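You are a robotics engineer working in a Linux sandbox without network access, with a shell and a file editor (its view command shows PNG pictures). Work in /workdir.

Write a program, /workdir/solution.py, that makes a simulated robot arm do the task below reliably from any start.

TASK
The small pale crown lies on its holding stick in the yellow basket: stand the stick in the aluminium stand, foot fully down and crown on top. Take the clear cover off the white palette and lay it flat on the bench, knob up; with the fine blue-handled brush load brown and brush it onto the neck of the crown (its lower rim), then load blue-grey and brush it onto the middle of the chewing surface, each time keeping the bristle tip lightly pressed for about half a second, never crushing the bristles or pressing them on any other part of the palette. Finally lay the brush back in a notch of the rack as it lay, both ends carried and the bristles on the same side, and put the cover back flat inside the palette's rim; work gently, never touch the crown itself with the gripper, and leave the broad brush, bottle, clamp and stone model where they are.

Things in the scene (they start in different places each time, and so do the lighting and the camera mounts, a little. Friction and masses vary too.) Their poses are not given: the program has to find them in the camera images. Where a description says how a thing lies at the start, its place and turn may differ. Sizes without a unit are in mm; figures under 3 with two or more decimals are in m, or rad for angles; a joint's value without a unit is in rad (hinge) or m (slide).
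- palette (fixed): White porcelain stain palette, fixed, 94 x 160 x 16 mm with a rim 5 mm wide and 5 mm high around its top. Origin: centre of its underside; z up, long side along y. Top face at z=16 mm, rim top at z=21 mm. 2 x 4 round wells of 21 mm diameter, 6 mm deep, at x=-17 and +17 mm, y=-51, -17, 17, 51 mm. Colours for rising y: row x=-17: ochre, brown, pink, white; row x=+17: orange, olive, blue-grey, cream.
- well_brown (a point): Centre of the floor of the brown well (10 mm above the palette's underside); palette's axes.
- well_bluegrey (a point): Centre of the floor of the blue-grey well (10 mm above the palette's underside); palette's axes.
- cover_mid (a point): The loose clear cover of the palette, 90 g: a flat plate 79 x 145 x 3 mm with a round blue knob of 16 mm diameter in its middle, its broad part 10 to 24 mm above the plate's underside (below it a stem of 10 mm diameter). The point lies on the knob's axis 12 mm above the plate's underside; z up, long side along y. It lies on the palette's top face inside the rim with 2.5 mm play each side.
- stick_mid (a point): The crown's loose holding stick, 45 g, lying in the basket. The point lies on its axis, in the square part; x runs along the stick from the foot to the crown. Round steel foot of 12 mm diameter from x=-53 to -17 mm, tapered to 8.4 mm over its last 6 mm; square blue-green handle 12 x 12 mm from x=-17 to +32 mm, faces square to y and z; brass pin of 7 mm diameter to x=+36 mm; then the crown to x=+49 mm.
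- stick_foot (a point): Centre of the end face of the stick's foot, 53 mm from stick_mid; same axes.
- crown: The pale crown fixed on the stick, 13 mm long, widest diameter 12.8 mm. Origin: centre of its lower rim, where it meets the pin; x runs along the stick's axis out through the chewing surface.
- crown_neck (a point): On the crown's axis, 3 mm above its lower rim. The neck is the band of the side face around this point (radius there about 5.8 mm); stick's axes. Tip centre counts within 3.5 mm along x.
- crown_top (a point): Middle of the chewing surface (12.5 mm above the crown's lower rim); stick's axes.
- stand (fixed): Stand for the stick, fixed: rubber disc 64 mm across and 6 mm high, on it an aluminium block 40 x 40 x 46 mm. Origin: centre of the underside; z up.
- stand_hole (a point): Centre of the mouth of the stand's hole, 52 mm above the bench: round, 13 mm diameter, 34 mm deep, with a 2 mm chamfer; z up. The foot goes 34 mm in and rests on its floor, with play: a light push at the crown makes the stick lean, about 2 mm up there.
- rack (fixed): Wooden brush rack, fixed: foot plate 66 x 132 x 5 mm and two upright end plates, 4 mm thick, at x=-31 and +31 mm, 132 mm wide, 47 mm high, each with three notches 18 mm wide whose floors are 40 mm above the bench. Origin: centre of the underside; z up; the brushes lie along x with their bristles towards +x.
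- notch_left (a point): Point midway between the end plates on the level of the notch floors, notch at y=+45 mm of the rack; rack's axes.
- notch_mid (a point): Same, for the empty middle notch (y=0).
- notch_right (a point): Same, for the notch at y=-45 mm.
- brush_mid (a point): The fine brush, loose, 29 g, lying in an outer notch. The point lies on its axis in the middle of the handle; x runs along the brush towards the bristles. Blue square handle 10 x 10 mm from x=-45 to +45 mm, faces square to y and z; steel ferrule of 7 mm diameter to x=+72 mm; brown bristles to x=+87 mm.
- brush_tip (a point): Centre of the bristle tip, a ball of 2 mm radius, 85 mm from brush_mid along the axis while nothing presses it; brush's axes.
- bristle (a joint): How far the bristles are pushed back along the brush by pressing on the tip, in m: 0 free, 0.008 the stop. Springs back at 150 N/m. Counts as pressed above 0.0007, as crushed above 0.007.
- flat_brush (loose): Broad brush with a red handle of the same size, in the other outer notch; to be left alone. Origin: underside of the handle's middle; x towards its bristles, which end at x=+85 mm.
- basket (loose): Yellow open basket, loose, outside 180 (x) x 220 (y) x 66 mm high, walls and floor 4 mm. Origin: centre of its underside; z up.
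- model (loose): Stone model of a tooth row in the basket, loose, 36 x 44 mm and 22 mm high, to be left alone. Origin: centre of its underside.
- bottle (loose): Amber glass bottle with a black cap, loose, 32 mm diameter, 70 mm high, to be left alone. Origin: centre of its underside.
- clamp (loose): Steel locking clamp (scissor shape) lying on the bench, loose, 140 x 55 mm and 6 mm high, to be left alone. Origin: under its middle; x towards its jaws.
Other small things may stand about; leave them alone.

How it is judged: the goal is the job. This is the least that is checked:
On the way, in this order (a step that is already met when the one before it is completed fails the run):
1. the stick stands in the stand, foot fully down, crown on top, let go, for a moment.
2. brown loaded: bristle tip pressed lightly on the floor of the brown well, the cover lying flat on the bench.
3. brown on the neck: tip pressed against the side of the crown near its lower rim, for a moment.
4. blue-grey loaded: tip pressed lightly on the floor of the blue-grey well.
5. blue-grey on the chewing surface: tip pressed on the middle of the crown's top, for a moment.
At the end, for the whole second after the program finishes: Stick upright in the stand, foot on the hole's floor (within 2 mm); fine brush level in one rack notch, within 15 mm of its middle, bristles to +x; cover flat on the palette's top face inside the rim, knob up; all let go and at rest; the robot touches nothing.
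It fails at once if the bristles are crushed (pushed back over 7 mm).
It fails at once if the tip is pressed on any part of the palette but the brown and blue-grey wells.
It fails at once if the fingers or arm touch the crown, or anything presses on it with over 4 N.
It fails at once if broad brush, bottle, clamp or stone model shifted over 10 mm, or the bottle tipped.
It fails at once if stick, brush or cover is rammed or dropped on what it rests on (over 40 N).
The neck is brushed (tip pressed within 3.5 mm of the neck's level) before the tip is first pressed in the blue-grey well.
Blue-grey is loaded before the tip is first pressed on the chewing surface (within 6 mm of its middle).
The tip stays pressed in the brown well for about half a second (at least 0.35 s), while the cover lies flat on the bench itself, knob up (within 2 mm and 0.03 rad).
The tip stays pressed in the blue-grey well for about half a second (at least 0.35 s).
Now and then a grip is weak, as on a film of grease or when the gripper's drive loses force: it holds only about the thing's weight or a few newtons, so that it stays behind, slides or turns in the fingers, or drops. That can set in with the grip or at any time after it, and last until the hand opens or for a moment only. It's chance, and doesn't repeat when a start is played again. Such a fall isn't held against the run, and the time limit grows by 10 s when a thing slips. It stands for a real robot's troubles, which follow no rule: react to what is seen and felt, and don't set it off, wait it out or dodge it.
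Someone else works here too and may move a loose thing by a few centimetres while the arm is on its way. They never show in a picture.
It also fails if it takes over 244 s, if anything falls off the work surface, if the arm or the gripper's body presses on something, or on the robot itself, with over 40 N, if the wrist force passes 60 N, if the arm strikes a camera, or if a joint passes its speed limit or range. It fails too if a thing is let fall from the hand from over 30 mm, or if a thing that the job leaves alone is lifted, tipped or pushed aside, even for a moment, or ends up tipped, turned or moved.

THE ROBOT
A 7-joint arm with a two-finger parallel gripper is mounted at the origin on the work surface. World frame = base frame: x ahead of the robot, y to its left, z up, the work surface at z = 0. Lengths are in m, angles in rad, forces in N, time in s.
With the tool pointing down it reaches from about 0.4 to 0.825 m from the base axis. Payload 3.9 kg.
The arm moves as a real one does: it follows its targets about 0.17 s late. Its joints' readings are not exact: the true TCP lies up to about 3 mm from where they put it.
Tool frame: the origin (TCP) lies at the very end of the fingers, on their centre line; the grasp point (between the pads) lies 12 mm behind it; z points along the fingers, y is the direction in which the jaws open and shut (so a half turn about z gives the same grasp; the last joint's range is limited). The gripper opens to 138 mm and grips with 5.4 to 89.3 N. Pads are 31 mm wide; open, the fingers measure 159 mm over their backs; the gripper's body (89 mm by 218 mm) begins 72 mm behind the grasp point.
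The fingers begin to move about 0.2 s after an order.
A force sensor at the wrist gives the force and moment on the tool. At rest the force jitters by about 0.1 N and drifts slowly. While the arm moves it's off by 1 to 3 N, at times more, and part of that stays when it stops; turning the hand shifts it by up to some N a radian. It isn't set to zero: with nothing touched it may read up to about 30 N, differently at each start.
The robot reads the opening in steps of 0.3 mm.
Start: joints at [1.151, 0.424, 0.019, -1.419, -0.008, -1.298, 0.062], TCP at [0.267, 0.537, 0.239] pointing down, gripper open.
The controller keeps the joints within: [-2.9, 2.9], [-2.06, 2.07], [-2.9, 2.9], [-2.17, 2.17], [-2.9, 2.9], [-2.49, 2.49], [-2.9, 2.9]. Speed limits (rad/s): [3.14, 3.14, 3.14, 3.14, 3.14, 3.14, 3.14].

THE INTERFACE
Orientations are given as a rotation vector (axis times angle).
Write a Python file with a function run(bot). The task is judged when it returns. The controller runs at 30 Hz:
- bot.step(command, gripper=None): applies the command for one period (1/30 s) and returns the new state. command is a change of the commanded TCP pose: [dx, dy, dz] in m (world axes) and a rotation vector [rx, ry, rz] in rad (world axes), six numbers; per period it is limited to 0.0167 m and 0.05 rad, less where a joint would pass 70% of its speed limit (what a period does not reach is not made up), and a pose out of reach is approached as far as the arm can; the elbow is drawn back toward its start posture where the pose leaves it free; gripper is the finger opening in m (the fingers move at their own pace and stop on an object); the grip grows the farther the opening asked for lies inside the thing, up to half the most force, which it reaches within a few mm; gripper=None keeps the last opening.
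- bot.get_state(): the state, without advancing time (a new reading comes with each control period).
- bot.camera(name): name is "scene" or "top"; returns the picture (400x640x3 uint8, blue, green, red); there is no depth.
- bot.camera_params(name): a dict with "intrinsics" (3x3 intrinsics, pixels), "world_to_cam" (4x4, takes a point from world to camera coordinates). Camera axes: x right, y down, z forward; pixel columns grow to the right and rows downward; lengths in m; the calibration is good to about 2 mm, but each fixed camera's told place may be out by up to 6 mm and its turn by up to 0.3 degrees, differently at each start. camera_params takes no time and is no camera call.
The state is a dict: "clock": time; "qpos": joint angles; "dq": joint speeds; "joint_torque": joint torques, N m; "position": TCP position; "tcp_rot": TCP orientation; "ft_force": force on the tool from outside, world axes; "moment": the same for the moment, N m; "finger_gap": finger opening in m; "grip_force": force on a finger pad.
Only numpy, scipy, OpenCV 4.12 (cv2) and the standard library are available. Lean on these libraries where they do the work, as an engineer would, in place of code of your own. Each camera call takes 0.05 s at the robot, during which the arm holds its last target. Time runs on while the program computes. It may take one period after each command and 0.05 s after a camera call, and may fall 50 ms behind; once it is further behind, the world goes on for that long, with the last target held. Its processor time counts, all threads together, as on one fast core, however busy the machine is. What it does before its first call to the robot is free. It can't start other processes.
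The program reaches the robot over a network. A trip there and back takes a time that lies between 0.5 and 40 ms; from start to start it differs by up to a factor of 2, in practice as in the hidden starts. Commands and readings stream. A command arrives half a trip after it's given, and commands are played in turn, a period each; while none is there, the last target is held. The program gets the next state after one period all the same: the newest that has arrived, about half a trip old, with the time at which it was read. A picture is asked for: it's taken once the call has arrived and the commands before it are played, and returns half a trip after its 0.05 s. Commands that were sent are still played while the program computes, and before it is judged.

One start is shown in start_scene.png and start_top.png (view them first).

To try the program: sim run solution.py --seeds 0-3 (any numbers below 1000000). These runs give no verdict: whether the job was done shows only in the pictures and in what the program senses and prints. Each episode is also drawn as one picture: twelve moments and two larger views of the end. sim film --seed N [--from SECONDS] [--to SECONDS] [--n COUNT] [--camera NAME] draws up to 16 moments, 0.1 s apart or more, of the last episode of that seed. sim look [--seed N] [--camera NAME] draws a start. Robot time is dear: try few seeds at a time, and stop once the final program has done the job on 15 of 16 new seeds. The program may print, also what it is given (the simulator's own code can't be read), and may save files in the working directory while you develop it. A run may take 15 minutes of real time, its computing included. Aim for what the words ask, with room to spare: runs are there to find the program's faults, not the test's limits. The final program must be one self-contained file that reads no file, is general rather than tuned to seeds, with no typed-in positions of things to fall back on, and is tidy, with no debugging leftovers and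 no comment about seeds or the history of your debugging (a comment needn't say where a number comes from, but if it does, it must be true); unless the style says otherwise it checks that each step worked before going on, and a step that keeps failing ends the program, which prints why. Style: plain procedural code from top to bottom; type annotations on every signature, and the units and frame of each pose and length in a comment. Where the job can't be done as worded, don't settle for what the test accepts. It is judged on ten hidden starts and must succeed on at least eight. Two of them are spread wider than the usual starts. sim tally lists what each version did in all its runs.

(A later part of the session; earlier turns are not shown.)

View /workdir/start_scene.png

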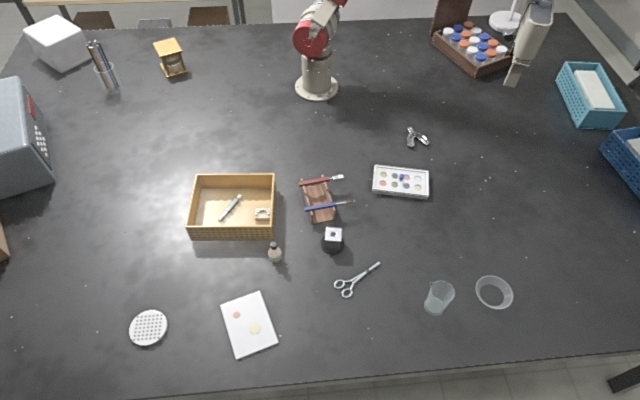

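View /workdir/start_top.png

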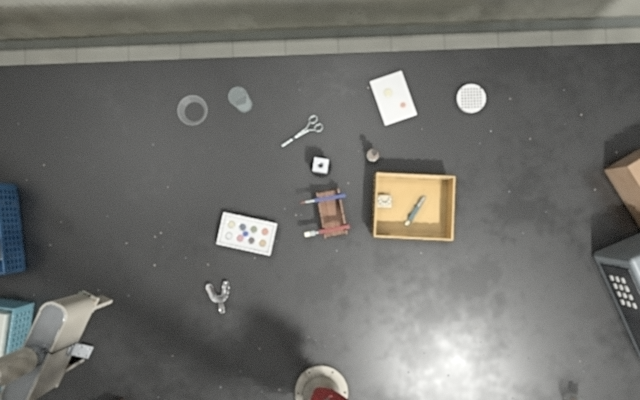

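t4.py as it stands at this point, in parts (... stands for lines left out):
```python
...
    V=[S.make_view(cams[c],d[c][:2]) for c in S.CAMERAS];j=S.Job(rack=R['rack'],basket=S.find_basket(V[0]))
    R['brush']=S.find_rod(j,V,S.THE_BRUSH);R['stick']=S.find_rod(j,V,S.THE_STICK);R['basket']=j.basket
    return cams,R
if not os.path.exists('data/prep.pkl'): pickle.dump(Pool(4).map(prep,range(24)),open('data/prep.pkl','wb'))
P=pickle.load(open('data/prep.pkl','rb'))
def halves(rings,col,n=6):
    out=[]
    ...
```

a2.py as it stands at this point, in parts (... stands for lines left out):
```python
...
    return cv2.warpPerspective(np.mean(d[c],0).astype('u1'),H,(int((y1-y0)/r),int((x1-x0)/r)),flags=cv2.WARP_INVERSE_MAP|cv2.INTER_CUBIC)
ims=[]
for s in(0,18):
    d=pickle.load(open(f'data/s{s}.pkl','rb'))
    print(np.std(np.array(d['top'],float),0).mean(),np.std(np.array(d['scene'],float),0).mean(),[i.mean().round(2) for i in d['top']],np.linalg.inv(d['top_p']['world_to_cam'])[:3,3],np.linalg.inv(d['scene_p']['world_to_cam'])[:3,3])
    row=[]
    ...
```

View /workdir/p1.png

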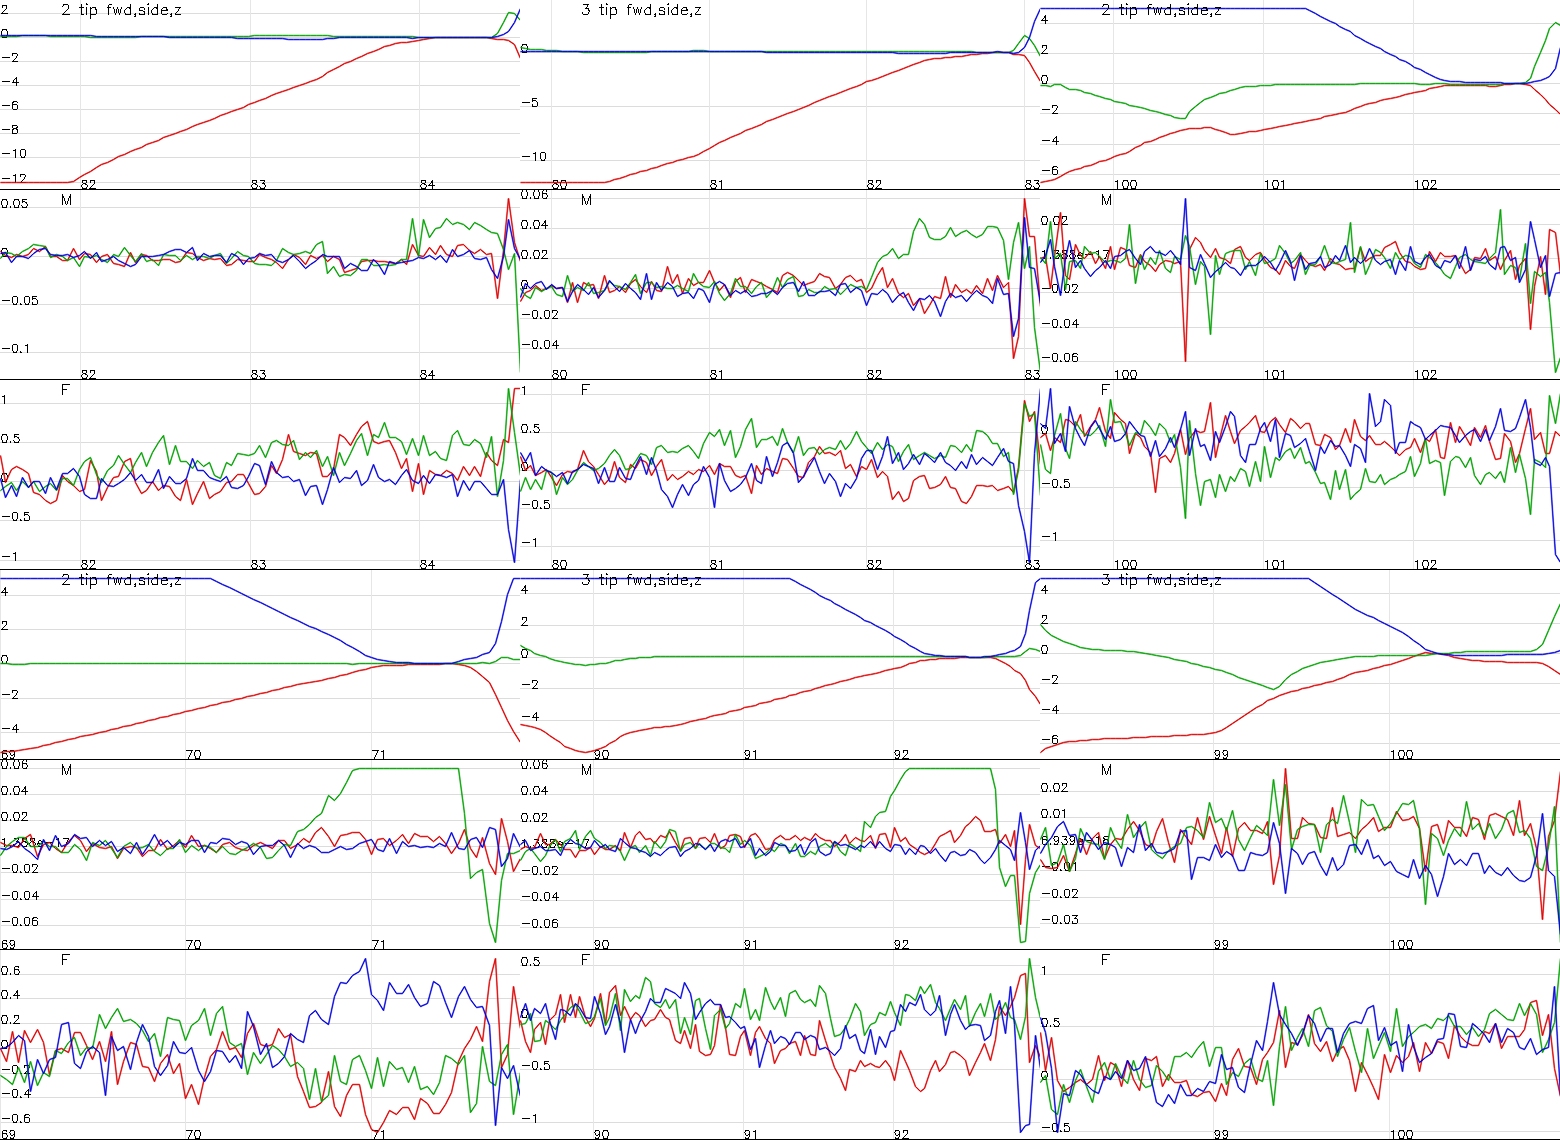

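```bash
cd /workdir; python3 - <<'E'
s=open('p1_vision.py').read()
a=s.index('    if view.backdrop is None:');b=s.index('    used = usable &')
s=s[:a]+'''    clear = ((shares[..., 0] > 0.97) & usable).astype(np.float32) + 1e-6
    ground = view.backdrop[window]
    ground = ground + (cv2.GaussianBlur((picture - ground) * clear[..., None], (0, 0), 1.6)
                       / cv2.GaussianBlur(clear, (0, 0), 1.6)[..., None])
'''+s[b:]
s=s.replace("backdrop=None)","backdrop=np.zeros_like(picture))")
s=s.replace("View = SimpleNamespace  # a Camera with its picture and the pixels hidden by the arm","View = SimpleNamespace  # a Camera with picture, hidden pixels and backdrop (the picture without the thing)")
s=s.replace('''BENCH, YELLOW''','''def tube(x: tuple, radius: float, colour: Colour) -> list:
    """Six faces round the x axis (mm), so that a highlight on shiny metal gets a face of its own."""
    return [(np.array([(at, radius * np.cos(turn), radius * np.sin(turn))
                       for at in x for turn in (middle - np.pi / 6, middle + np.pi / 6)]) * MM,
             np.array([0, np.cos(middle), np.sin(middle)]), colour) for middle in np.arange(6) * np.pi / 3]


BENCH, YELLOW''',1)
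s=s.replace("lathe(0, [(45, 3.5), (72, 3.5)], STEEL)","tube((45, 72), 3.7, STEEL)")
s=s.replace('''def make_view(''','''def contrast(views: list, faces_for: Callable) -> float:
    """How much of the views' difference from their background faces_for(eye) accounts for."""
    total = 0.0
    for view in views:
        faces = faces_for(view.eye)
        window = window_around(view, faces, 5)
        fit = explain(view, faces, window)
        before = np.linalg.norm(view.picture[window][fit.used] - fit.ground, axis=1)
        total += float((before - np.linalg.norm(fit.error, axis=1)).sum())
    return total


def make_view(''')
open('p1_vision.py','w').write(s)

s=open('p2_arm.py').read()
a=s.index('def look_past_hand');b=s.index('def find_fixed')
s=s[:a]+'''def look_past_hand(job: Job) -> list:
    """Views for things that lie about; what they show clear of the hand is kept as the backdrop."""
    views, tool = look(job), tcp(job)
    for view, backdrop in zip(views, job.backdrops):
        for corners, _ in in_fingers([], tool, job.state["finger_gap"], view.eye):
            hide(view, np.vstack([corners_of(corner - 3 * MM, corner + 3 * MM) for corner in corners]))
        keep_backdrop(view, backdrop, tool)
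        hide_basket_walls(view, job.basket)
    return views


def keep_backdrop(view: View, backdrop: Array, tool: Array) -> None:
    """Copy into the backdrop what the view shows well away from the arm and from the TCP pose tool."""
    covered = View(matrix=view.matrix, hidden=cv2.dilate(view.hidden.view(np.uint8), np.ones((9, 9))) > 0)
    hide(covered, apply(tool, corners_of((-0.1, -0.045, -0.09), (0.1, 0.045, 0.1 if view.holding else 0.0))))
    backdrop[~covered.hidden] = view.picture[~covered.hidden]


def hide_basket_walls(view: View, basket: Array) -> None:
    """Mark what the near walls of the basket, at pose basket, hide."""
    for corners, _ in placed(BASKET_WALLS, basket, view.eye):
        hide(view, corners)


'''+s[b:]
s=s.replace('''def keep_backdrop(view: View, backdrop: Array, tool: Array) -> None:
    """Copy into the backdrop what the view shows well away from the arm and from the TCP pose tool."""''','''def keep_backdrop(job: Job, view: View, backdrop: Array) -> None:
    """Copy into the backdrop what the view shows well away from the arm and from what it holds."""''')
s=s.replace("hide(covered, apply(tool, corners_of((-0.1, -0.045, -0.09), (0.1, 0.045, 0.1 if view.holding else 0.0))))","reach = 0.1 if job.held else 0.025\n    hide(covered, apply(tcp(job), corners_of((-reach, -0.045, -0.09), (reach, 0.045, reach))))")
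s=s.replace("keep_backdrop(view, backdrop, tool)","keep_backdrop(job, view, backdrop)")
s=s.replace('''    job.basket = find_basket(top)
    job.first_views = views
''','''    job.basket = find_basket(top)
    job.backdrops = [view.picture.copy() for view in views]
    for view in views:
        hide_basket_walls(view, job.basket)
    job.views = job.first_views = views
''')
s=s.replace('''def find_basket(top: View) -> Array:
    """Pose of the basket, from the outline of its yellow rim."""
    blue, green, red = np.moveaxis(rectified(top, top.picture, 66 * MM, BENCH_AREA), -1, 0)
    yellow = ((green - blue > 0.14 * green) & (red > green)).astype(np.uint8)
''','''def yellow_map(top: View, height: float) -> Array:
    """Map of BENCH_AREA at height (m, world z) that is 1 where the basket's yellow shows."""
    blue, green, red = np.moveaxis(rectified(top, top.picture, height, BENCH_AREA), -1, 0)
    return ((green - blue > 0.16 * green) & (red > green)).astype(np.uint8)


def find_basket(top: View) -> Array:
    """Pose of the basket, from the outline of its yellow rim."""
    yellow = yellow_map(top, 66 * MM)
''')
open('p2_arm.py','w').write(s)
s=open('p1_vision.py').read()
s=s.replace("BASKET = (2, [box((-90, 90), (-110, 110), (0, 66), YELLOW)])","BASKET_WALLS = (2, [box((-90, 90), (-110, 110), (0, 68), YELLOW)[:4]])")
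s=s.replace("(2.9, 3), (120, 122, 122))","(2.9, 3), (135, 135, 133))")
s=s.replace("STICK_FOOT, CROWN_NECK","STICK_HEAD = (0, STICK[1][1:])  # what shows above the stand\nSTICK_FOOT, CROWN_NECK")
open('p1_vision.py','w').write(s)
E
cat > p3_task.py <<'E'


# ---------------------------------------------------------------- finding the loose things

Thing = SimpleNamespace  # width: across the jaws; ends, middle (of the handle): along its x; all m
THE_STICK = Thing(name="stick", model=STICK, width=12 * MM, ends=(-53 * MM, 49 * MM), middle=7.5 * MM)
THE_BRUSH = Thing(name="brush", model=BRUSH, width=10 * MM, ends=(-45 * MM, 87 * MM), middle=0.0)
THE_COVER = Thing(name="cover", model=KNOB, width=15.5 * MM)

HOLE_MOUTH, HOLE_FLOOR = 52 * MM, 18 * MM  # world z
BASKET_FLOOR, PALETTE_FACE, NOTCH_FLOOR = 4 * MM, 16 * MM, 40 * MM  # world z
UPRIGHT = -np.pi / 2  # pitch of the standing stick


def standing_stick(job: Job, yaw: float = 0.0) -> Array:
    """Pose of the stick standing in the stand, turned by yaw (rad) about the vertical."""
    return pose(job.stand[:3, 3] + (HOLE_FLOOR - STICK_FOOT) * Z, yaw, UPRIGHT)


def stick_stands(job: Job, views: list) -> bool:
    """Whether the stick's blue-green handle rises from the stand, and no higher than it should."""
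    scene = views[1]
    heights = np.arange(0.0, 0.07, 2 * MM)
    pixels = project(scene, apply(standing_stick(job), np.outer(heights, X))).astype(np.float32)
    _, green, red = cv2.remap(scene.picture, pixels[None], None, cv2.INTER_LINEAR)[0].T
    teal = green - red > 0.06 * green
    note('teal', teal.astype(int), np.round((green - red) / green * 100)[::2]) #DEV
    return bool(teal[heights < 0.025].mean() > 0.6 and not teal[heights > 0.05].any())


def find_rod(job: Job, views: list, thing: Thing) -> Array:
    """Pose of the stick or the brush where it lies: in the basket, in the rack or on the bench."""
    beds = [(BASKET_FLOOR, YELLOW, area_around(job.basket[:3, 3], 0.17)), (0.0, BENCH, WORK_AREA)]
    if thing is THE_BRUSH:
        beds = [(NOTCH_FLOOR, BENCH, area_around(job.rack[:3, 3], 0.15))] + beds[::-1]
    for bed, ground, area in beds:
        height = bed + thing.width / 2
        rough, score = search(views[0], thing.model, height, height + 2 * MM, ground, area)
        note('search', thing.name, bed, '%.2f' % score) #DEV
        if score > (0.65 if ground == YELLOW else 0.45):
            both = [refine_level(views[:1], thing.model, start)
                    for start in (rough, rough @ pose(2 * thing.middle * X, np.pi))]
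            return max(both, key=lambda frame: contrast(views[:1], lambda eye: placed(thing.model, frame, eye)))
    raise StepFailed(f"the {thing.name} is not to be seen")


def on_palette(job: Job, place: Array, margin: float = 0.0) -> bool:
    """Whether a place (m, world) lies over the palette, grown by margin (m)."""
    return bool((np.abs(apply(np.linalg.inv(job.palette), place)[:2]) < np.array([0.047, 0.08]) + margin).all())


def find_cover(job: Job, views: list) -> Array:
    """Pose of the cover, on the palette or on the bench."""
    top = views[0]
    chart = rectified(top, top.picture, 0.025, WORK_AREA)
    blueness = np.maximum(chart[..., 0] - chart[..., 1:].max(-1), 0)
    blob = cv2.GaussianBlur(blueness, (0, 0), 1.5) - cv2.dilate(cv2.morphologyEx(
        blueness, cv2.MORPH_OPEN, np.ones((1, 1))), RING)
    _, strength, _, (column, row) = cv2.minMaxLoc(blob)
    place = np.array([WORK_AREA[0] + row * MAP_CELL, WORK_AREA[2] + column * MAP_CELL, 0.0])
    note('knob strength %.0f' % strength) #DEV
    if strength < 8:
        raise StepFailed("the cover's knob is not to be seen")
    if on_palette(job, place):
        return refine_level(views, KNOB, pose(place + PALETTE_FACE * Z, yaw_of(job.palette)))
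    views = [View(**{**vars(view), "backdrop": first.picture}) for view, first in zip(views, job.first_views)]
    place = refine_level(views, KNOB, pose(place))[:3, 3]
    rough = max((pose(place, yaw) for yaw in yaw_of(job.palette) + np.radians(np.arange(-90, 90, 4))),
                key=lambda frame: contrast(views, lambda eye: placed(COVER, frame, eye)))
    return refine_level(views, COVER, rough)


RING = cv2.circle(np.zeros((15, 15), np.uint8), (7, 7), 7, 1)


def has_moved(before: list, after: list, model: Model, frame: Array) -> bool:
    """Whether the colours round a model at pose frame differ between two sets of views."""
    likeness, weight = 0.0, 0
    for old, new in zip(before, after):
        faces = placed(model, frame, new.eye)
        window = window_around(new, faces, 4)
        body = coverage(new, faces, window)[..., 0] < 0.5
        visible = ~old.hidden[window] & ~new.hidden[window]
        if (body & visible).sum() < 0.4 * body.sum():
            continue
        used = visible & (cv2.dilate(body.view(np.uint8), np.ones((7, 7))) > 0)
        tints = [picture[window][used] / (picture[window][used].sum(1, keepdims=True) + 30)
                 for picture in (old.picture, new.picture)]
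        first, second = (np.diff(tint - tint.mean(0), axis=1).ravel() for tint in tints)
        likeness += used.sum() * np.corrcoef(first, second)[0, 1]
        weight += used.sum()
    if likeness < 0.85 * weight or not weight: note('likeness %.2f of %d' % (likeness / (weight + 1e-9), weight)) #DEV
    return likeness < 0.6 * weight


def look_at_hand(job: Job) -> list:
    """Views for a held thing, with the remembered bench as their backdrop."""
    views = look(job)
    for view, backdrop in zip(views, job.backdrops):
        view.backdrop = backdrop.copy()
        keep_backdrop(job, view, backdrop)
    return views


def inspect_rod(job: Job, views: list) -> tuple:
    """Check the held rod against the views, and renew job.grip if it slid or turned.

    Returns whether it did, and the rod's true place less the one that the readings give (m, world).
    """
    tool, thing, grip = tcp(job), job.held, job.grip
    pivot = apply(np.linalg.inv(grip), -8 * MM * Z)[0] * X
    steps = [0.8 * MM] * 5 + [0.015]

    def regripped(values: Array) -> Array:
        return grip @ pose(pivot, 0.0, values[5]) @ pose((values[3], 0, values[4]) - pivot)

    def draw(values: Array, eye: Array) -> list:
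        hand = shifted(tool, values[:3])
        return in_fingers(placed(thing.model, hand @ regripped(values), eye), hand, thing.width, eye)

    def fitted(start: Array, spread: list) -> Array:
        return start + refine(views, lambda more, eye: draw(start + more, eye), [1.5 * MM] * 3 + spread, steps, 6)

    def score(values: Array) -> float:
        return contrast(views, lambda eye: draw(values, eye))

    firm = fitted(np.zeros(6), [1.5 * MM, 1.0 * MM, 0.006])
    loose = firm
    for index, changes in ((5, np.radians(np.arange(-112, 113, 7))), (3, np.arange(-32, 33, 4) * MM),
                           (4, np.arange(-9, 10, 3) * MM)):
        loose = max((loose + change * np.eye(6)[index] for change in changes), key=score)
    loose = fitted(loose, [6 * MM, 4 * MM, 0.15])
    ends = np.outer(thing.ends, X)
    drift = np.linalg.norm(apply(regripped(loose), ends) - apply(regripped(firm), ends), axis=1).max()
    slipped = drift > 4.5 * MM and score(loose) > 1.01 * score(firm)
    note('inspect firm', firm * 1e3, 'loose', loose * 1e3, 'drift %.1f' % (drift * 1e3), 'scores %.0f %.0f' % (score(firm), score(loose)), 'SLIPPED' if slipped else '') #DEV
    if slipped:
        job.grip = regripped(loose)
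        return True, loose[:3]
    return False, (shifted(tool, firm[:3]) @ regripped(firm) - tool @ grip)[:3, 3]


# ---------------------------------------------------------------- choosing hand poses

def lattice(frame: Array, x: tuple, y: tuple, z: tuple) -> Array:
    """Points (m, world) about 5 mm apart filling a box given in mm in a frame."""
    axes = [np.linspace(low, high, int((high - low) / 5) + 2) for low, high in (x, y, z)]
    return apply(frame, np.stack(np.meshgrid(*axes), -1).reshape(-1, 3) * MM)


def basket_clutter(job: Job, top: View, stick: Array) -> Array:
    """Points (m, world) on whatever lies in the basket besides the stick, which is at pose stick."""
    other = cv2.morphologyEx(1 - yellow_map(top, 0.02), cv2.MORPH_OPEN, np.ones((7, 7)))
    cells = np.argwhere(other) * MAP_CELL + BENCH_AREA[::2]
    points = np.c_[cells, np.full(len(cells), 26 * MM)]
    inside = (np.abs(apply(np.linalg.inv(job.basket), points)[:, :2]) < (0.08, 0.1)).all(1)
    on_stick = (np.abs(apply(np.linalg.inv(stick), points)[:, :2]) < (0.06, 0.014)).all(1)
    return points[inside & ~on_stick]


def obstacles(job: Job) -> Array:
    """Points (m, world) on the things that the hand must keep clear of."""
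    parts = [lattice(job.stand, (-20, 20), (-20, 20), (50, 52)),
             lattice(job.bottle, (-18, 18), (-18, 18), (66, 70)),
             *[lattice(job.rack, (x - 2, x + 2), (-66, 66), (45, 47)) for x in (-31, 31)],
             lattice(job.rack @ pose(-job.notch * Y), (-48, 88), (-7, 7), (48, 50)),
             *[lattice(job.basket, (x - 2, x + 2), (-110, 110), (64, 66)) for x in (-88, 88)],
             *[lattice(job.basket, (-90, 90), (y - 2, y + 2), (64, 66)) for y in (-108, 108)],
             lattice(job.palette, (-47, 47), (-80, 80), (10, 11)),
             job.clutter]
    if job.stick_is_up:
        parts.append(lattice(job.stand, (-10, 10), (-10, 10), (60, 123)))
    else:
        parts.append(lattice(job.rack @ pose(job.notch * Y), (-48, 88), (-7, 7), (48, 50)))
    return np.vstack(parts)


def clearance(tool: Array, opening: float, points: Array) -> float:
    """Least distance (m) from the hand at a TCP pose to points and bench; the fingers' counts threefold."""
    local = apply(np.linalg.inv(tool), points)
    half = opening / 2 + FINGER_THICKNESS
    fingers = np.array([(-FINGER_HALF_WIDTH, -half, -0.076), (FINGER_HALF_WIDTH, half, 0)])

    def distance(low: Array, high: Array) -> float:
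        return float(np.linalg.norm(np.maximum(np.maximum(low - local, local - high), 0), axis=1).min())

    lowest = min(apply(tool, corners_of(low, high))[:, 2].min() for low, high in HAND_BOXES)
    return min(3 * distance(*fingers), lowest, *(distance(low, high) for low, high in HAND_BOXES))


def best_option(job: Job, options: list, purpose: str) -> tuple:
    """Of options (penalty, TCP pose, opening in m) the pose and opening with room, reach and a low penalty."""
    points, best, best_cost = obstacles(job), None, 6.0
    for penalty, tool, opening in sorted(options, key=lambda option: option[0]):
        if penalty >= best_cost:
            break
        cost = penalty + 6 * max(1 - clearance(tool, opening, points) / (13 * MM), 0) ** 2
        if cost < best_cost:
            cost += 2 * max(1 - joint_margin(tool) / 0.08, 0) ** 2
        if cost < best_cost:
            best, best_cost = (tool, opening), cost
    if best is None:
        raise StepFailed(f"there is no room to {purpose}")
    if best_cost > 0.3: note(purpose, 'cost %.1f yaw %.0f tilt %.0f open %.0f clear %.0f margin %.2f' % (best_cost, np.degrees(yaw_of(best[0])), 180 - np.degrees(pitch_of(best[0])), best[1] * 1e3, clearance(*best, points) * 1e3, joint_margin(best[0]))) #DEV
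    return best


def rod_grasps(rod: Array, tilts: dict, places: dict, depth: float) -> list:
    """Options for taking a rod at a pose, the fingers' low corner depth (m) below its axis.

    tilts (degrees, towards the rod's +x) and places (mm along it) map to their penalties.
    """
    options = []
    for tilt, tilt_penalty in tilts.items():
        rise = FINGER_HALF_WIDTH * abs(np.sin(np.radians(tilt))) - depth
        for place, place_penalty in places.items():
            tool = rod @ tool_pose((place * MM, 0, rise), 0.0, np.radians(tilt))
            options += [(tilt_penalty + place_penalty + turn_penalty + opening_penalty, tool @ pose(yaw=turn), opening)
                        for turn, turn_penalty in ((0.0, 0.0), (np.pi, 1.5))
                        for opening, opening_penalty in ((0.036, 0.0), (0.023, 0.6))]
    return options


# ---------------------------------------------------------------- taking and leaving

def safe_height(job: Job) -> float:
    """TCP height (m, world z) at which the hand and what it holds pass over everything."""
    return (0.165 if job.stick_is_up else 0.11) + (0.06 if job.held else 0.0)


def clear_views(job: Job) -> list:
    """Views of the bench as it is now, taken with the arm out of the cameras' way."""
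    if job.views is None:
        travel(job, chain(START_JOINTS)[2], safe_height(job))
        job.views = look_past_hand(job)
    return job.views


def take(job: Job, thing: Thing, frame: Array, seen: list, tool: Array, opening: float, feel_floor: bool) -> None:
    """Grip and lift a thing that the views seen show at pose frame, with the TCP at pose tool.

    With feel_floor the fingers first feel for the surface that it lies on.
    """
    job.opening, job.views = opening, None
    travel(job, shifted(tool, 0.085 * Z), safe_height(job))
    for rise, speed in ((0.03, BRISK), (5 * MM if feel_floor else 0.0, 0.04)):
        if has_moved(seen, look_past_hand(job), thing.model, frame):
            raise StepFailed(f"the {thing.name} was moved")
        guarded(job, shifted(tool, rise * Z), speed)
        settle(job, patience=0.0 if speed == BRISK else 1.0)
    if feel_floor and touch_down(job, 10 * MM, 1.5, 0.008):
        lift_off(job, 1 * MM)
    set_fingers(job, thing.width - 6 * MM, 0.06)
    if abs(job.state["finger_gap"] - thing.width) > 2 * MM or job.state["grip_force"] < 15:
        set_fingers(job, opening, 0.1)
        raise StepFailed(f"the fingers got no firm hold of the {thing.name}")
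    job.held = thing
    reached = job.state["position"] - tool[:3, 3]
    job.grip = np.linalg.inv(shifted(tool, reached * (1, 1, 0 if feel_floor else 1))) @ frame
    job.grip[1, 3] = 0.0
    move(job, shifted(job.target, 0.03 * Z), 0.05)


def let_go(job: Job, opening: float, away: Array) -> None:
    """Open the fingers gently to opening (m) and draw the hand away (m, world)."""
    job.held, job.views = None, None
    set_fingers(job, opening, 0.05)
    move(job, shifted(job.target, away), BRISK)


def holding(job: Job, frame: Array) -> Array:
    """The TCP pose that puts the held thing at pose frame."""
    return frame @ np.linalg.inv(job.grip)


def line_up(job: Job, plan: Callable) -> Array:
    """Bring the held rod near its goal and check it there; returns the TCP pose to command for the goal.

    plan() gives, for the present grip, the TCP pose of the goal and a standoff from it (m, world).
    The cameras correct it sideways only: lit from above, things look higher than they are.
    """
    for _ in range(3):
        tool, standoff = plan()
        travel(job, shifted(tool, standoff), safe_height(job))
        settle(job, patience=0.3)
        slipped, error = inspect_rod(job, look_at_hand(job))
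        if not slipped:
            return shifted(tool, -error * (1, 1, 0))
    raise StepFailed(f"the {job.held.name} keeps turning in the fingers")


# ---------------------------------------------------------------- the stick

def take_stick(job: Job) -> None:
    """Take the stick by its handle, the hand leaning over the crown's end."""
    views = clear_views(job)
    job.basket = find_basket(views[0])
    stick = find_rod(job, views, THE_STICK)
    job.clutter = basket_clutter(job, views[0], stick)
    options = rod_grasps(stick, {-15: 0, -11: 0.3, -7: 0.8, 0: 1.6}, {3: 0, 6: 0.3}, 5 * MM)
    take(job, THE_STICK, stick, views, *best_option(job, options, "take the stick"), True)


def push_home(job: Job, seated: Array) -> bool:
    """Lower the stick towards the TCP pose seated, yielding sideways. True if its foot got down."""
    base, stuck = felt(job, 8)[:3], 0.0
    while job.target[2, 3] > seated[2, 3] - 6 * MM:
        push = felt(job, 3)[:3] - base
        blocked = push[2] > 4.0
        if blocked and job.state["position"][2] < seated[2, 3] + 6 * MM:
            break
        stuck += PERIOD * blocked
        if stuck > 2.0:
            return False
        sideways = (push[:2] - np.clip(push[:2], -1.0, 1.0)) * 0.001  # m/s
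        step(job, shifted(job.target, np.r_[sideways, 0.0 if blocked else -SLOW] * PERIOD))
    return True


def insert_stick(job: Job) -> None:
    """Turn the held stick upright, push it down the stand's hole and let go."""
    depth = HOLE_MOUTH - HOLE_FLOOR

    def plan() -> tuple:
        options = [(abs(yaw - 290) / 50, holding(job, standing_stick(job, np.radians(yaw))), 0.04)
                   for yaw in range(110, 470, 10)]
        return best_option(job, options, "stand the stick")[0], (depth + 0.03) * Z + 0.012 * Y

    seated = line_up(job, plan)
    move(job, shifted(seated, (depth + 0.01) * Z), 0.03)
    settle(job)
    if not push_home(job, seated):
        move(job, shifted(job.target, 0.02 * Z), 0.03)
        raise StepFailed("the stick did not go down the hole")
    note('inserted at', (job.state['position'] - seated[:3, 3]) * 1e3) #DEV
    lift_off(job, 0.3 * MM)
    back = -job.target[:3, 2] * (1, 1, 0)
    let_go(job, 0.045, 0.05 * back / np.linalg.norm(back) + 0.012 * Z)
    job.stick_is_up = True


def stand_stick(job: Job) -> None:
    """Stand the stick in the stand, from wherever it is now."""
    if not job.held and job.views is None and stick_stands(job, clear_views(job)):
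        job.stick_is_up = True
        return
    if not job.held:
        take_stick(job)
    insert_stick(job)
    if not stick_stands(job, clear_views(job)):
        job.stick_is_up = False
        raise StepFailed("the stick does not stand in the stand")


# ---------------------------------------------------------------- the cover

CARRY_HEIGHT = 0.075  # m, world z of the TCP with the cover


def free_spot(job: Job, views: list, near: Array) -> Array:
    """A pose, turned like the palette, on bare bench that takes the cover, close to near (m, world)."""
    busy = False
    for view in views:
        chart = cv2.GaussianBlur(rectified(view, view.picture, 0.0, BENCH_AREA), (0, 0), 0.8)
        edges = np.hypot(cv2.Sobel(chart, -1, 1, 0), cv2.Sobel(chart, -1, 0, 1)).max(-1) / 8 > 5
        labels, stats = cv2.connectedComponentsWithStats(edges.view(np.uint8))[1:3]
        busy |= edges & (stats[:, cv2.CC_STAT_AREA] > 45)[labels]
    room = cv2.distanceTransform((~busy).view(np.uint8), cv2.DIST_L2, 5) * MAP_CELL
    outline = lattice(pose(yaw=yaw_of(job.palette)), (-40, 40), (-73, 73), (0, 0))[::2, :2]
    best, best_cost = None, np.inf
    for x in np.arange(0.32, 0.74, 0.01):
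        for y in np.arange(0.05, 0.45, 0.01):
            place = np.array([x, y, 0.0])
            if 0.47 < np.hypot(x, y) < 0.76 and np.linalg.norm(place - job.stand[:3, 3]) > 0.17:
                margin = room[tuple(np.round((outline + (x, y) - BENCH_AREA[::2]) / MAP_CELL).astype(int).T)].min()
                cost = np.linalg.norm(place - near) - 6 * min(margin, 0.05)
                if margin > 0.012 and cost < best_cost:
                    best, best_cost = pose(place, yaw_of(job.palette)), cost
    if best is None:
        raise StepFailed("there is no bare bench near the palette")
    return best


def take_cover(job: Job, cover: Array, views: list) -> None:
    """Take the cover, which the views show at a pose, by its knob."""
    options = [(abs(yaw - 160) / 60, tool_pose(apply(cover, 8 * MM * Z), np.radians(yaw)), 0.045)
               for yaw in range(100, 290, 15)]
    take(job, THE_COVER, cover, views, *best_option(job, options, "take the cover"), False)


def carry_cover(job: Job, goal: Array) -> Array:
    """Carry the held cover to 25 mm above pose goal, low unless it passes the stick; returns the goal's TCP pose."""
    tool = holding(job, goal)
    way = np.linspace(job.target[:2, 3], tool[:2, 3], 20)
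    passes = np.linalg.norm(way - job.stand[:2, 3], axis=1).min() < 0.115
    travel(job, shifted(tool, 0.025 * Z), safe_height(job) if passes else CARRY_HEIGHT)
    return tool


def take_cover_off(job: Job) -> None:
    """Lay the cover flat on the bench, from wherever it is now."""
    if not job.held:
        views = clear_views(job)
        cover = find_cover(job, views)
        if cover_is_off(job, cover):
            return
        take_cover(job, cover, views)
    tool = carry_cover(job, free_spot(job, job.first_views, job.palette[:3, 3]))
    if not touch_down(job, 0.032, 2.0):
        raise StepFailed("the cover did not meet the bench")
    job.bench_level = float(np.clip(job.state["position"][2] - tool[2, 3], -2.5 * MM, 2.5 * MM))
    note('bench level %.1f' % (job.bench_level * 1e3), (tcp(job) @ job.grip)[:3, 3] * 1e3, 'yaw %.1f' % np.degrees(yaw_of(job.palette))) #DEV
    lift_off(job, 0.2 * MM)
    let_go(job, 0.045, 0.04 * Z)
    if not cover_is_off(job, find_cover(job, clear_views(job))):
        raise StepFailed("the cover does not lie clear of the palette")


def cover_is_off(job: Job, cover: Array) -> bool:
    """Whether the cover at a pose lies wholly beside the palette."""
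    outline = lattice(cover, (-39, 39), (-72, 72), (0, 0))
    return not any(on_palette(job, point, 2 * MM) for point in outline[::2])


def cover_is_on(job: Job, cover: Array) -> bool:
    """Whether the knob of the cover at a pose is where the palette's rim would hold it."""
    return bool((np.abs(apply(np.linalg.inv(job.palette), cover[:3, 3])[:2]) < 4 * MM).all())


def seat_cover(job: Job) -> None:
    """Set the held cover inside the palette's rim, shifting it a little if it lands on the rim, and let go."""
    face = shifted(job.palette, PALETTE_FACE * Z)
    tool, views = carry_cover(job, face), look_at_hand(job)
    reading = tcp(job)

    def draw(shift: Array, eye: Array) -> list:
        hand = shifted(reading, shift)
        return in_fingers(placed(KNOB, hand @ job.grip, eye), hand, THE_COVER.width, eye)

    across = tool[:3, 1]
    error = across * (refine(views, draw, [1.5 * MM] * 3, [0.8 * MM] * 3) @ across)
    note('cover hand err', error * 1e3) #DEV
    for x, y in ((0, 0), (-1, -1), (1, 1), (1, -1), (-1, 1), (0, 0)):
        tool = shifted(holding(job, face @ pose(np.array([x, y, 0]) * 2.5 * MM)), -error)
        move(job, shifted(tool, 0.011 * Z), 0.03)
        settle(job)
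        touch_down(job, 0.016, 2.0)
        note('cover short', (job.state['position'] - tool[:3, 3]) * 1e3) #DEV
        if job.state["position"][2] - tool[2, 3] < 2.5 * MM:
            lift_off(job, 0.2 * MM)
            let_go(job, 0.045, 0.04 * Z)
            return
        move(job, shifted(tool, 0.022 * Z), 0.04)
    touch_down(job, 0.027, 2.0)
    let_go(job, 0.045, 0.04 * Z)
    raise StepFailed("the cover did not go inside the rim")


def put_cover_on(job: Job) -> None:
    """Put the cover back on the palette, from wherever it is now."""
    if not job.held:
        views = clear_views(job)
        cover = find_cover(job, views)
        take_cover(job, shifted(cover, (job.bench_level if cover[2, 3] == 0 else 0.0) * Z), views)
    seat_cover(job)
    if not cover_is_on(job, find_cover(job, clear_views(job))):
        raise StepFailed("the cover does not lie inside the rim")


# ---------------------------------------------------------------- the brush

TOUCH_MOMENT = 0.018  # N m about the jaws' axis, about 1 mm of the bristles' travel
PRESS_SPEED = 0.006  # m/s
STEEP = {84: 0, 75: 0.4, 65: 1.0}  # degrees below level, and the penalty of each


def take_brush(job: Job) -> None:
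    """Take the fine brush by its handle, the fingers slanting towards the bristles."""
    views = clear_views(job)
    brush = find_rod(job, views, THE_BRUSH)
    racked = brush[2, 3] > NOTCH_FLOOR
    tilts = {40: 0, 46: 0.1, 33: 0.2, 52: 0.4, 25: 0.6, 15: 1.2, 5: 1.8}
    options = rod_grasps(brush, tilts, {15: 0, 9: 0.2, 3: 0.5, -3: 0.9}, (12 if racked else 4) * MM)
    take(job, THE_BRUSH, brush, views, *best_option(job, options, "take the brush"), not racked)


def dab(job: Job, spot: Callable, dips: dict, sweep: float, slack: float, name: str) -> None:
    """Press the bristle tip lightly on a spot for about half a second.

    spot(heading) is where the tip's centre is (m, world) when it just touches, for a brush
    pointing that way (rad). dips (degrees below level) map to their penalties. The brush
    advances sweep (rad) flatter than it points, so the tip strokes the surface and friction
    adds to the moment at the wrist. The spot may give way or be misjudged by slack (m).
    """
    if not job.held:
        take_brush(job)

    def direction(tool: Array) -> Array:
        return (tool @ job.grip @ pose(pitch=-sweep))[:3, 0]

    def plan() -> tuple:
        options = [(penalty + abs(heading - 95) / 60,
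                    holding(job, pose(spot(np.radians(heading)), *np.radians((heading, dip))) @ pose(-BRUSH_TIP * X)),
                    THE_BRUSH.width)
                   for dip, penalty in dips.items() for heading in range(-85, 275, 15)]
        tool = best_option(job, options, f"reach {name}")[0]
        return tool, -0.04 * direction(tool) + 0.01 * tool[:3, 1]

    touching = line_up(job, plan)
    along = direction(touching)
    lever = np.cross(touching[:3, 2], -along)
    lever /= np.linalg.norm(lever)

    def advance(depth: float, speed: float, stop: Optional[Callable] = None) -> bool:
        return move(job, shifted(touching, depth * along), speed, stop)

    def pressed(count: int = 5) -> bool:
        return (felt(job, count)[3:] - base) @ lever > TOUCH_MOMENT

    advance(-0.024, 0.025)
    settle(job)
    advance(-0.013, 0.01)
    advance(-0.008, PRESS_SPEED)
    base = felt(job, 20)[3:]
    met = advance(slack + 2 * MM, PRESS_SPEED, pressed)
    onset = (job.state["position"] - touching[:3, 3]) @ along
    if met:
        advance(onset + 1.8 * MM, SLOW)
    wait(job, 0.4)
    held = pressed(12)
    note('dab', name, met, 'onset %.1f' % (onset * 1e3), 'now %.1f' % ((job.state['position'] - touching[:3, 3]) @ along * 1e3), 'M %.0f' % ((felt(job, 12)[3:] - base) @ lever * 1e3), (felt(job, 12)[3:] - base) * 1e3) #DEV
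    advance(-0.03, 0.04)
    if not held:
        raise StepFailed(f"the bristles were not felt on {name}")


def load_brown(job: Job) -> None:
    """Press the tip on the floor of the brown well."""
    dab(job, lambda heading: apply(job.palette, WELL_BROWN + TIP_RADIUS * Z), STEEP, 0.15, 2 * MM, "the brown well")


def load_bluegrey(job: Job) -> None:
    """Press the tip on the floor of the blue-grey well."""
    dab(job, lambda heading: apply(job.palette, WELL_BLUEGREY + TIP_RADIUS * Z), STEEP, 0.15, 2 * MM, "the blue-grey well")


def stain_neck(job: Job) -> None:
    """Press the tip on the side of the crown, at its neck."""
    def spot(heading: float) -> Array:
        return apply(standing_stick(job), CROWN_NECK * X) - (5.8 * MM + TIP_RADIUS) * pose(yaw=heading)[:3, 0]

    dab(job, spot, {14: 0, 25: 1.0}, 0.3, 4.5 * MM, "the crown's neck")


def stain_top(job: Job) -> None:
    """Press the tip on the middle of the chewing surface."""
    dab(job, lambda heading: apply(standing_stick(job), (CROWN_TOP + TIP_RADIUS) * X), STEEP, 0.1, 2 * MM, "the crown's top")


def brush_is_racked(job: Job, brush: Array) -> bool:
    """Whether the brush at a pose lies in a notch, near its middle, with the bristles towards the rack's +x."""
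    lying = np.linalg.inv(job.rack) @ brush
    return bool(abs(lying[0, 3]) < 10 * MM and abs(wrap(lying[1, 3], 45 * MM)) < 5 * MM and abs(lying[1, 3]) < 0.05
                and lying[2, 3] > NOTCH_FLOOR and abs(yaw_of(lying)) < 0.15)


def rack_brush(job: Job) -> None:
    """Lay the brush in a notch of the rack, from wherever it is now."""
    if not job.held:
        if brush_is_racked(job, find_rod(job, clear_views(job), THE_BRUSH)):
            return
        take_brush(job)

    def plan() -> tuple:
        options = [(penalty + abs(x) / 10, holding(job, job.rack @ pose((x * MM, y, NOTCH_FLOOR + THE_BRUSH.width / 2))), 0.026)
                   for y, penalty in ((job.notch, 0.0), (0.0, 0.5)) for x in (0, -4, 4, -8, 8)]
        return best_option(job, options, "lay the brush down")[0], 0.045 * Z + 0.01 * X

    lying = line_up(job, plan)
    move(job, shifted(lying, 0.016 * Z), 0.04)
    settle(job)
    touch_down(job, 0.021, 1.5)
    note('brush short', (job.state['position'] - lying[:3, 3]) * 1e3) #DEV
    if job.state["position"][2] - lying[2, 3] > 4 * MM:
        move(job, shifted(lying, 0.04 * Z), 0.05)
        raise StepFailed("the brush did not go into the notch")
    lift_off(job, 0.2 * MM)
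    let_go(job, 0.026, 0.04 * Z)
    if not brush_is_racked(job, find_rod(job, clear_views(job), THE_BRUSH)):
        raise StepFailed("the brush does not lie in its notch")


# ---------------------------------------------------------------- the job

def start_job(bot: Any) -> Job:
    """The record that all steps share; survey() adds the poses of the things on the bench."""
    told = {name: bot.camera_params(name) for name in CAMERAS}
    return Job(bot=bot, told=told,
               cameras={name: make_camera(name, told[name], np.zeros(6)) for name in CAMERAS},
               state=bot.get_state(),
               wrenches=[],  # force and moment of every period so far; world axes
               target=chain(START_JOINTS)[2],  # the commanded TCP pose
               opening=0.13,  # the commanded opening, m
               held=None,  # the Thing in the fingers
               grip=np.eye(4),  # its pose in the tool frame
               views=None,  # views with the arm out of the way; None once the bench may have changed
               clutter=np.zeros((0, 3)),  # points on other things in the basket; m, world
               bench_level=0.0,  # m, the bench's height by the readings, taking the palette's as exact
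               stick_is_up=False)


def take_stock(job: Job) -> None:
    """Survey the bench, and note which way and in which notch the fine brush lies."""
    survey(job)
    brush = find_rod(job, job.views, THE_BRUSH)
    if brush[:3, 0] @ job.rack[:3, 0] < 0:
        job.rack = job.rack @ pose(yaw=np.pi)
    job.notch = 45 * MM * np.sign(apply(np.linalg.inv(job.rack), brush[:3, 3])[1])  # m, rack y


def persist(job: Job, action: Callable, tries: int = 4) -> bool:
    """Try a step until it works. False, with the reason printed, if it keeps failing."""
    for left in reversed(range(tries)):
        try:
            action(job)
            return True
        except StepFailed as reason:
            print(f"{action.__name__}: {reason}; {'trying again' if left else 'giving up'}")
            job.views = None
    return False


def run(bot: Any) -> None:
    """Do the whole job, step by step."""
    job = start_job(bot)
    for action in (take_stock, stand_stick, take_cover_off, load_brown, stain_neck,
                   load_bluegrey, stain_top, rack_brush, put_cover_on):
        if not persist(job, action):
            return
    print("Done.")
E
python3 - <<'E'
s=open('/workdir/devhead.py').read()
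import re
s=re.sub(r"    hook\('(inspect|best_option|find_crown|find_knob)'.*\n","",s)
s=s.replace("'insert_stick','rack_brush','uncover','recover'","'insert_stick'").replace("    hook('touch_down',lambda r,p,j,*a:note(","    hook('touch_down',lambda r,p,j,*a:(not r or (felt(j,3)[2]-p[2])>9) and note(")
s=s.replace("and k!='seen'","and k!='backdrops'").replace("LOG['looks'].append(dict(t=now(),","LOG['looks'].append(dict(back=[b.round().astype('u1') for b in j.backdrops] if j.held else None,t=now(),")
open('/workdir/devhead.py','w').write(s)
E
cat p1_vision.py p2_arm.py p3_task.py > lib.py; cat > t5.py <<'E'
import pickle,numpy as np,cv2,lib as S
from dbg import *
from multiprocessing import Pool
cv2.setNumThreads(1);S.note=lambda *a:N.append(a[-1][-4:]);N=[]
P=pickle.load(open('data/prep.pkl','rb'))
def f(s):
    N.clear();cams,R=P[s];d=pickle.load(open(f'data/s{s}.pkl','rb'));V=[S.make_view(cams[c],d[c][:2]) for c in S.CAMERAS]
    j=S.Job(**R,first_views=V);j.basket=S.find_basket(V[0])
    st=S.find_rod(j,V,S.THE_STICK);br=S.find_rod(j,V,S.THE_BRUSH);cv=S.find_cover(j,V);sp=S.free_spot(j,V,j.palette[:3,3]);cl=S.basket_clutter(j,V[0],st)
    cs=[[round(S.contrast(V[:1],lambda e:S.placed(t.model,S.refine_level(V[:1],t.model,q),e))) for q in(p,p@S.pose(2*t.middle*S.X,np.pi))] for t,p in((S.THE_STICK,st),(S.THE_BRUSH,br))]
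    im=V[0].picture.astype('u1');im=cv2.resize(im,None,fx=1,fy=1)
    for p in S.project(V[0],np.vstack([cl,S.lattice(sp,(-40,40),(-73,73),(0,0))[::3]])): im[int(p[1]),int(p[0])]=(0,0,255)
    for c,_ in S.placed(S.BASKET_WALLS,j.basket,np.array([9,9,9.]))+S.placed(S.BASKET_WALLS,j.basket,np.array([-9,-9,9.])): cv2.polylines(im,[cv2.convexHull(S.project(V[0],c).round().astype('i4'))],True,(0,255,0))
    return f'{s} {N} stick {np.degrees(S.yaw_of(st)):.0f} brush {np.degrees(S.yaw_of(br)):.0f} {cs} knob {(S.apply(np.linalg.inv(j.palette),cv[:3,3])[:2]*1e3).round(1)}',im[60:300,120:520]
r=Pool(4).map(f,range(24));print('\n'.join(x[0] for x in r));grid('o.png',[x[1] for x in r],4)
E
OMP_NUM_THREADS=1 python3 t5.py
```

View /workdir/o.png

```text
0 ['0.85', '0.60', 'h 18'] stick 132 brush 83 [[9951, 8761], [11044, 6344]] knob [2.4 0. ]
1 ['0.85', '0.67', 'h 14'] stick -178 brush 88 [[9508, 8584], [9703, 4000]] knob [-0.8  0.2]
2 ['0.85', '0.74', 'h 18'] stick -164 brush 92 [[9980, 9087], [10071, 6906]] knob [ 2.  -1.6]
3 ['0.81', '0.64', 'h 12'] stick -176 brush 100 [[11225, 9982], [11404, 6362]] knob [-1.  -1.6]
4 ['0.81', '0.61', 'h 21'] stick -136 brush 87 [[10040, 8011], [11632, 5728]] knob [1.7 0.1]
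5 ['0.86', '0.70', 'h 18'] stick -163 brush 96 [[10369, 9584], [9255, 6767]] knob [ 0.3 -2.7]
6 ['0.75', '0.52', 'h 15'] stick 162 brush 96 [[10156, 8606], [12285, 5404]] knob [2.  0.7]
7 ['0.83', '0.70', 'h 20'] stick 106 brush 92 [[9806, 7595], [13565, 5074]] knob [-1.3  1.3]
8 ['0.83', '0.70', 'h 20'] stick 131 brush 88 [[10202, 9658], [13992, 8240]] knob [1.6 1. ]
9 ['0.86', '0.64', 'h 13'] stick -171 brush 98 [[9004, 8645], [9704, 6688]] knob [0.3 0.8]
10 ['0.81', '0.62', 'h 13'] stick -125 brush 101 [[6719, 6370], [6611, 4603]] knob [ 1.2 -1.7]
11 ['0.84', '0.55', 'h 26'] stick 126 brush 97 [[11846, 9966], [12573, 5511]] knob [0.2 2. ]
12 ['0.82', '0.77', 'h 19'] stick 47 brush 89 [[7963, 7875], [13034, 7765]] knob [-0.   0.3]
13 ['0.84', '0.77', 'h 14'] stick -149 brush 89 [[9494, 8744], [8482, 6554]] knob [-0.  -0.6]
14 ['0.84', '0.75', 'h 18'] stick -137 brush 89 [[11048, 9696], [9628, 5319]] knob [0.  0.6]
15 ['0.84', '0.64', 'h 16'] stick 131 brush 100 [[8780, 7616], [11921, 5990]] knob [-0.  -0.2]
16 ['0.81', '0.62', 'h 20'] stick -146 brush 101 [[9404, 8674], [12240, 7219]] knob [ 0.5 -0.2]
17 ['0.81', '0.72', 'h 14'] stick -178 brush 78 [[9806, 8454], [8733, 5974]] knob [ 1.7 -1.5]
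18 ['0.84', '0.56', 'h 20'] stick 160 brush 79 [[13449, 10059], [11399, 5516]] knob [ 3.3 -0.1]
19 ['0.83', '0.64', 'h 14'] stick 138 brush 93 [[9069, 7998], [9370, 5919]] knob [0.1 1.7]
20 ['0.77', '0.61', 'h 22'] stick 153 brush 96 [[9858, 7990], [12831, 5878]] knob [1.5 0.1]
21 ['0.85', '0.53', 'h 15'] stick -160 brush 92 [[11199, 9711], [10036, 4440]] knob [ 166.  -213.3]
22 ['0.78', '0.60', 'h 18'] stick 155 brush 97 [[11453, 8681], [12064, 5436]] knob [-1.2  0.8]
23 ['0.76', '0.70', 'h 18'] stick -161 brush 88 [[10829, 9547], [10301, 5236]] knob [0.5 0.7]
```

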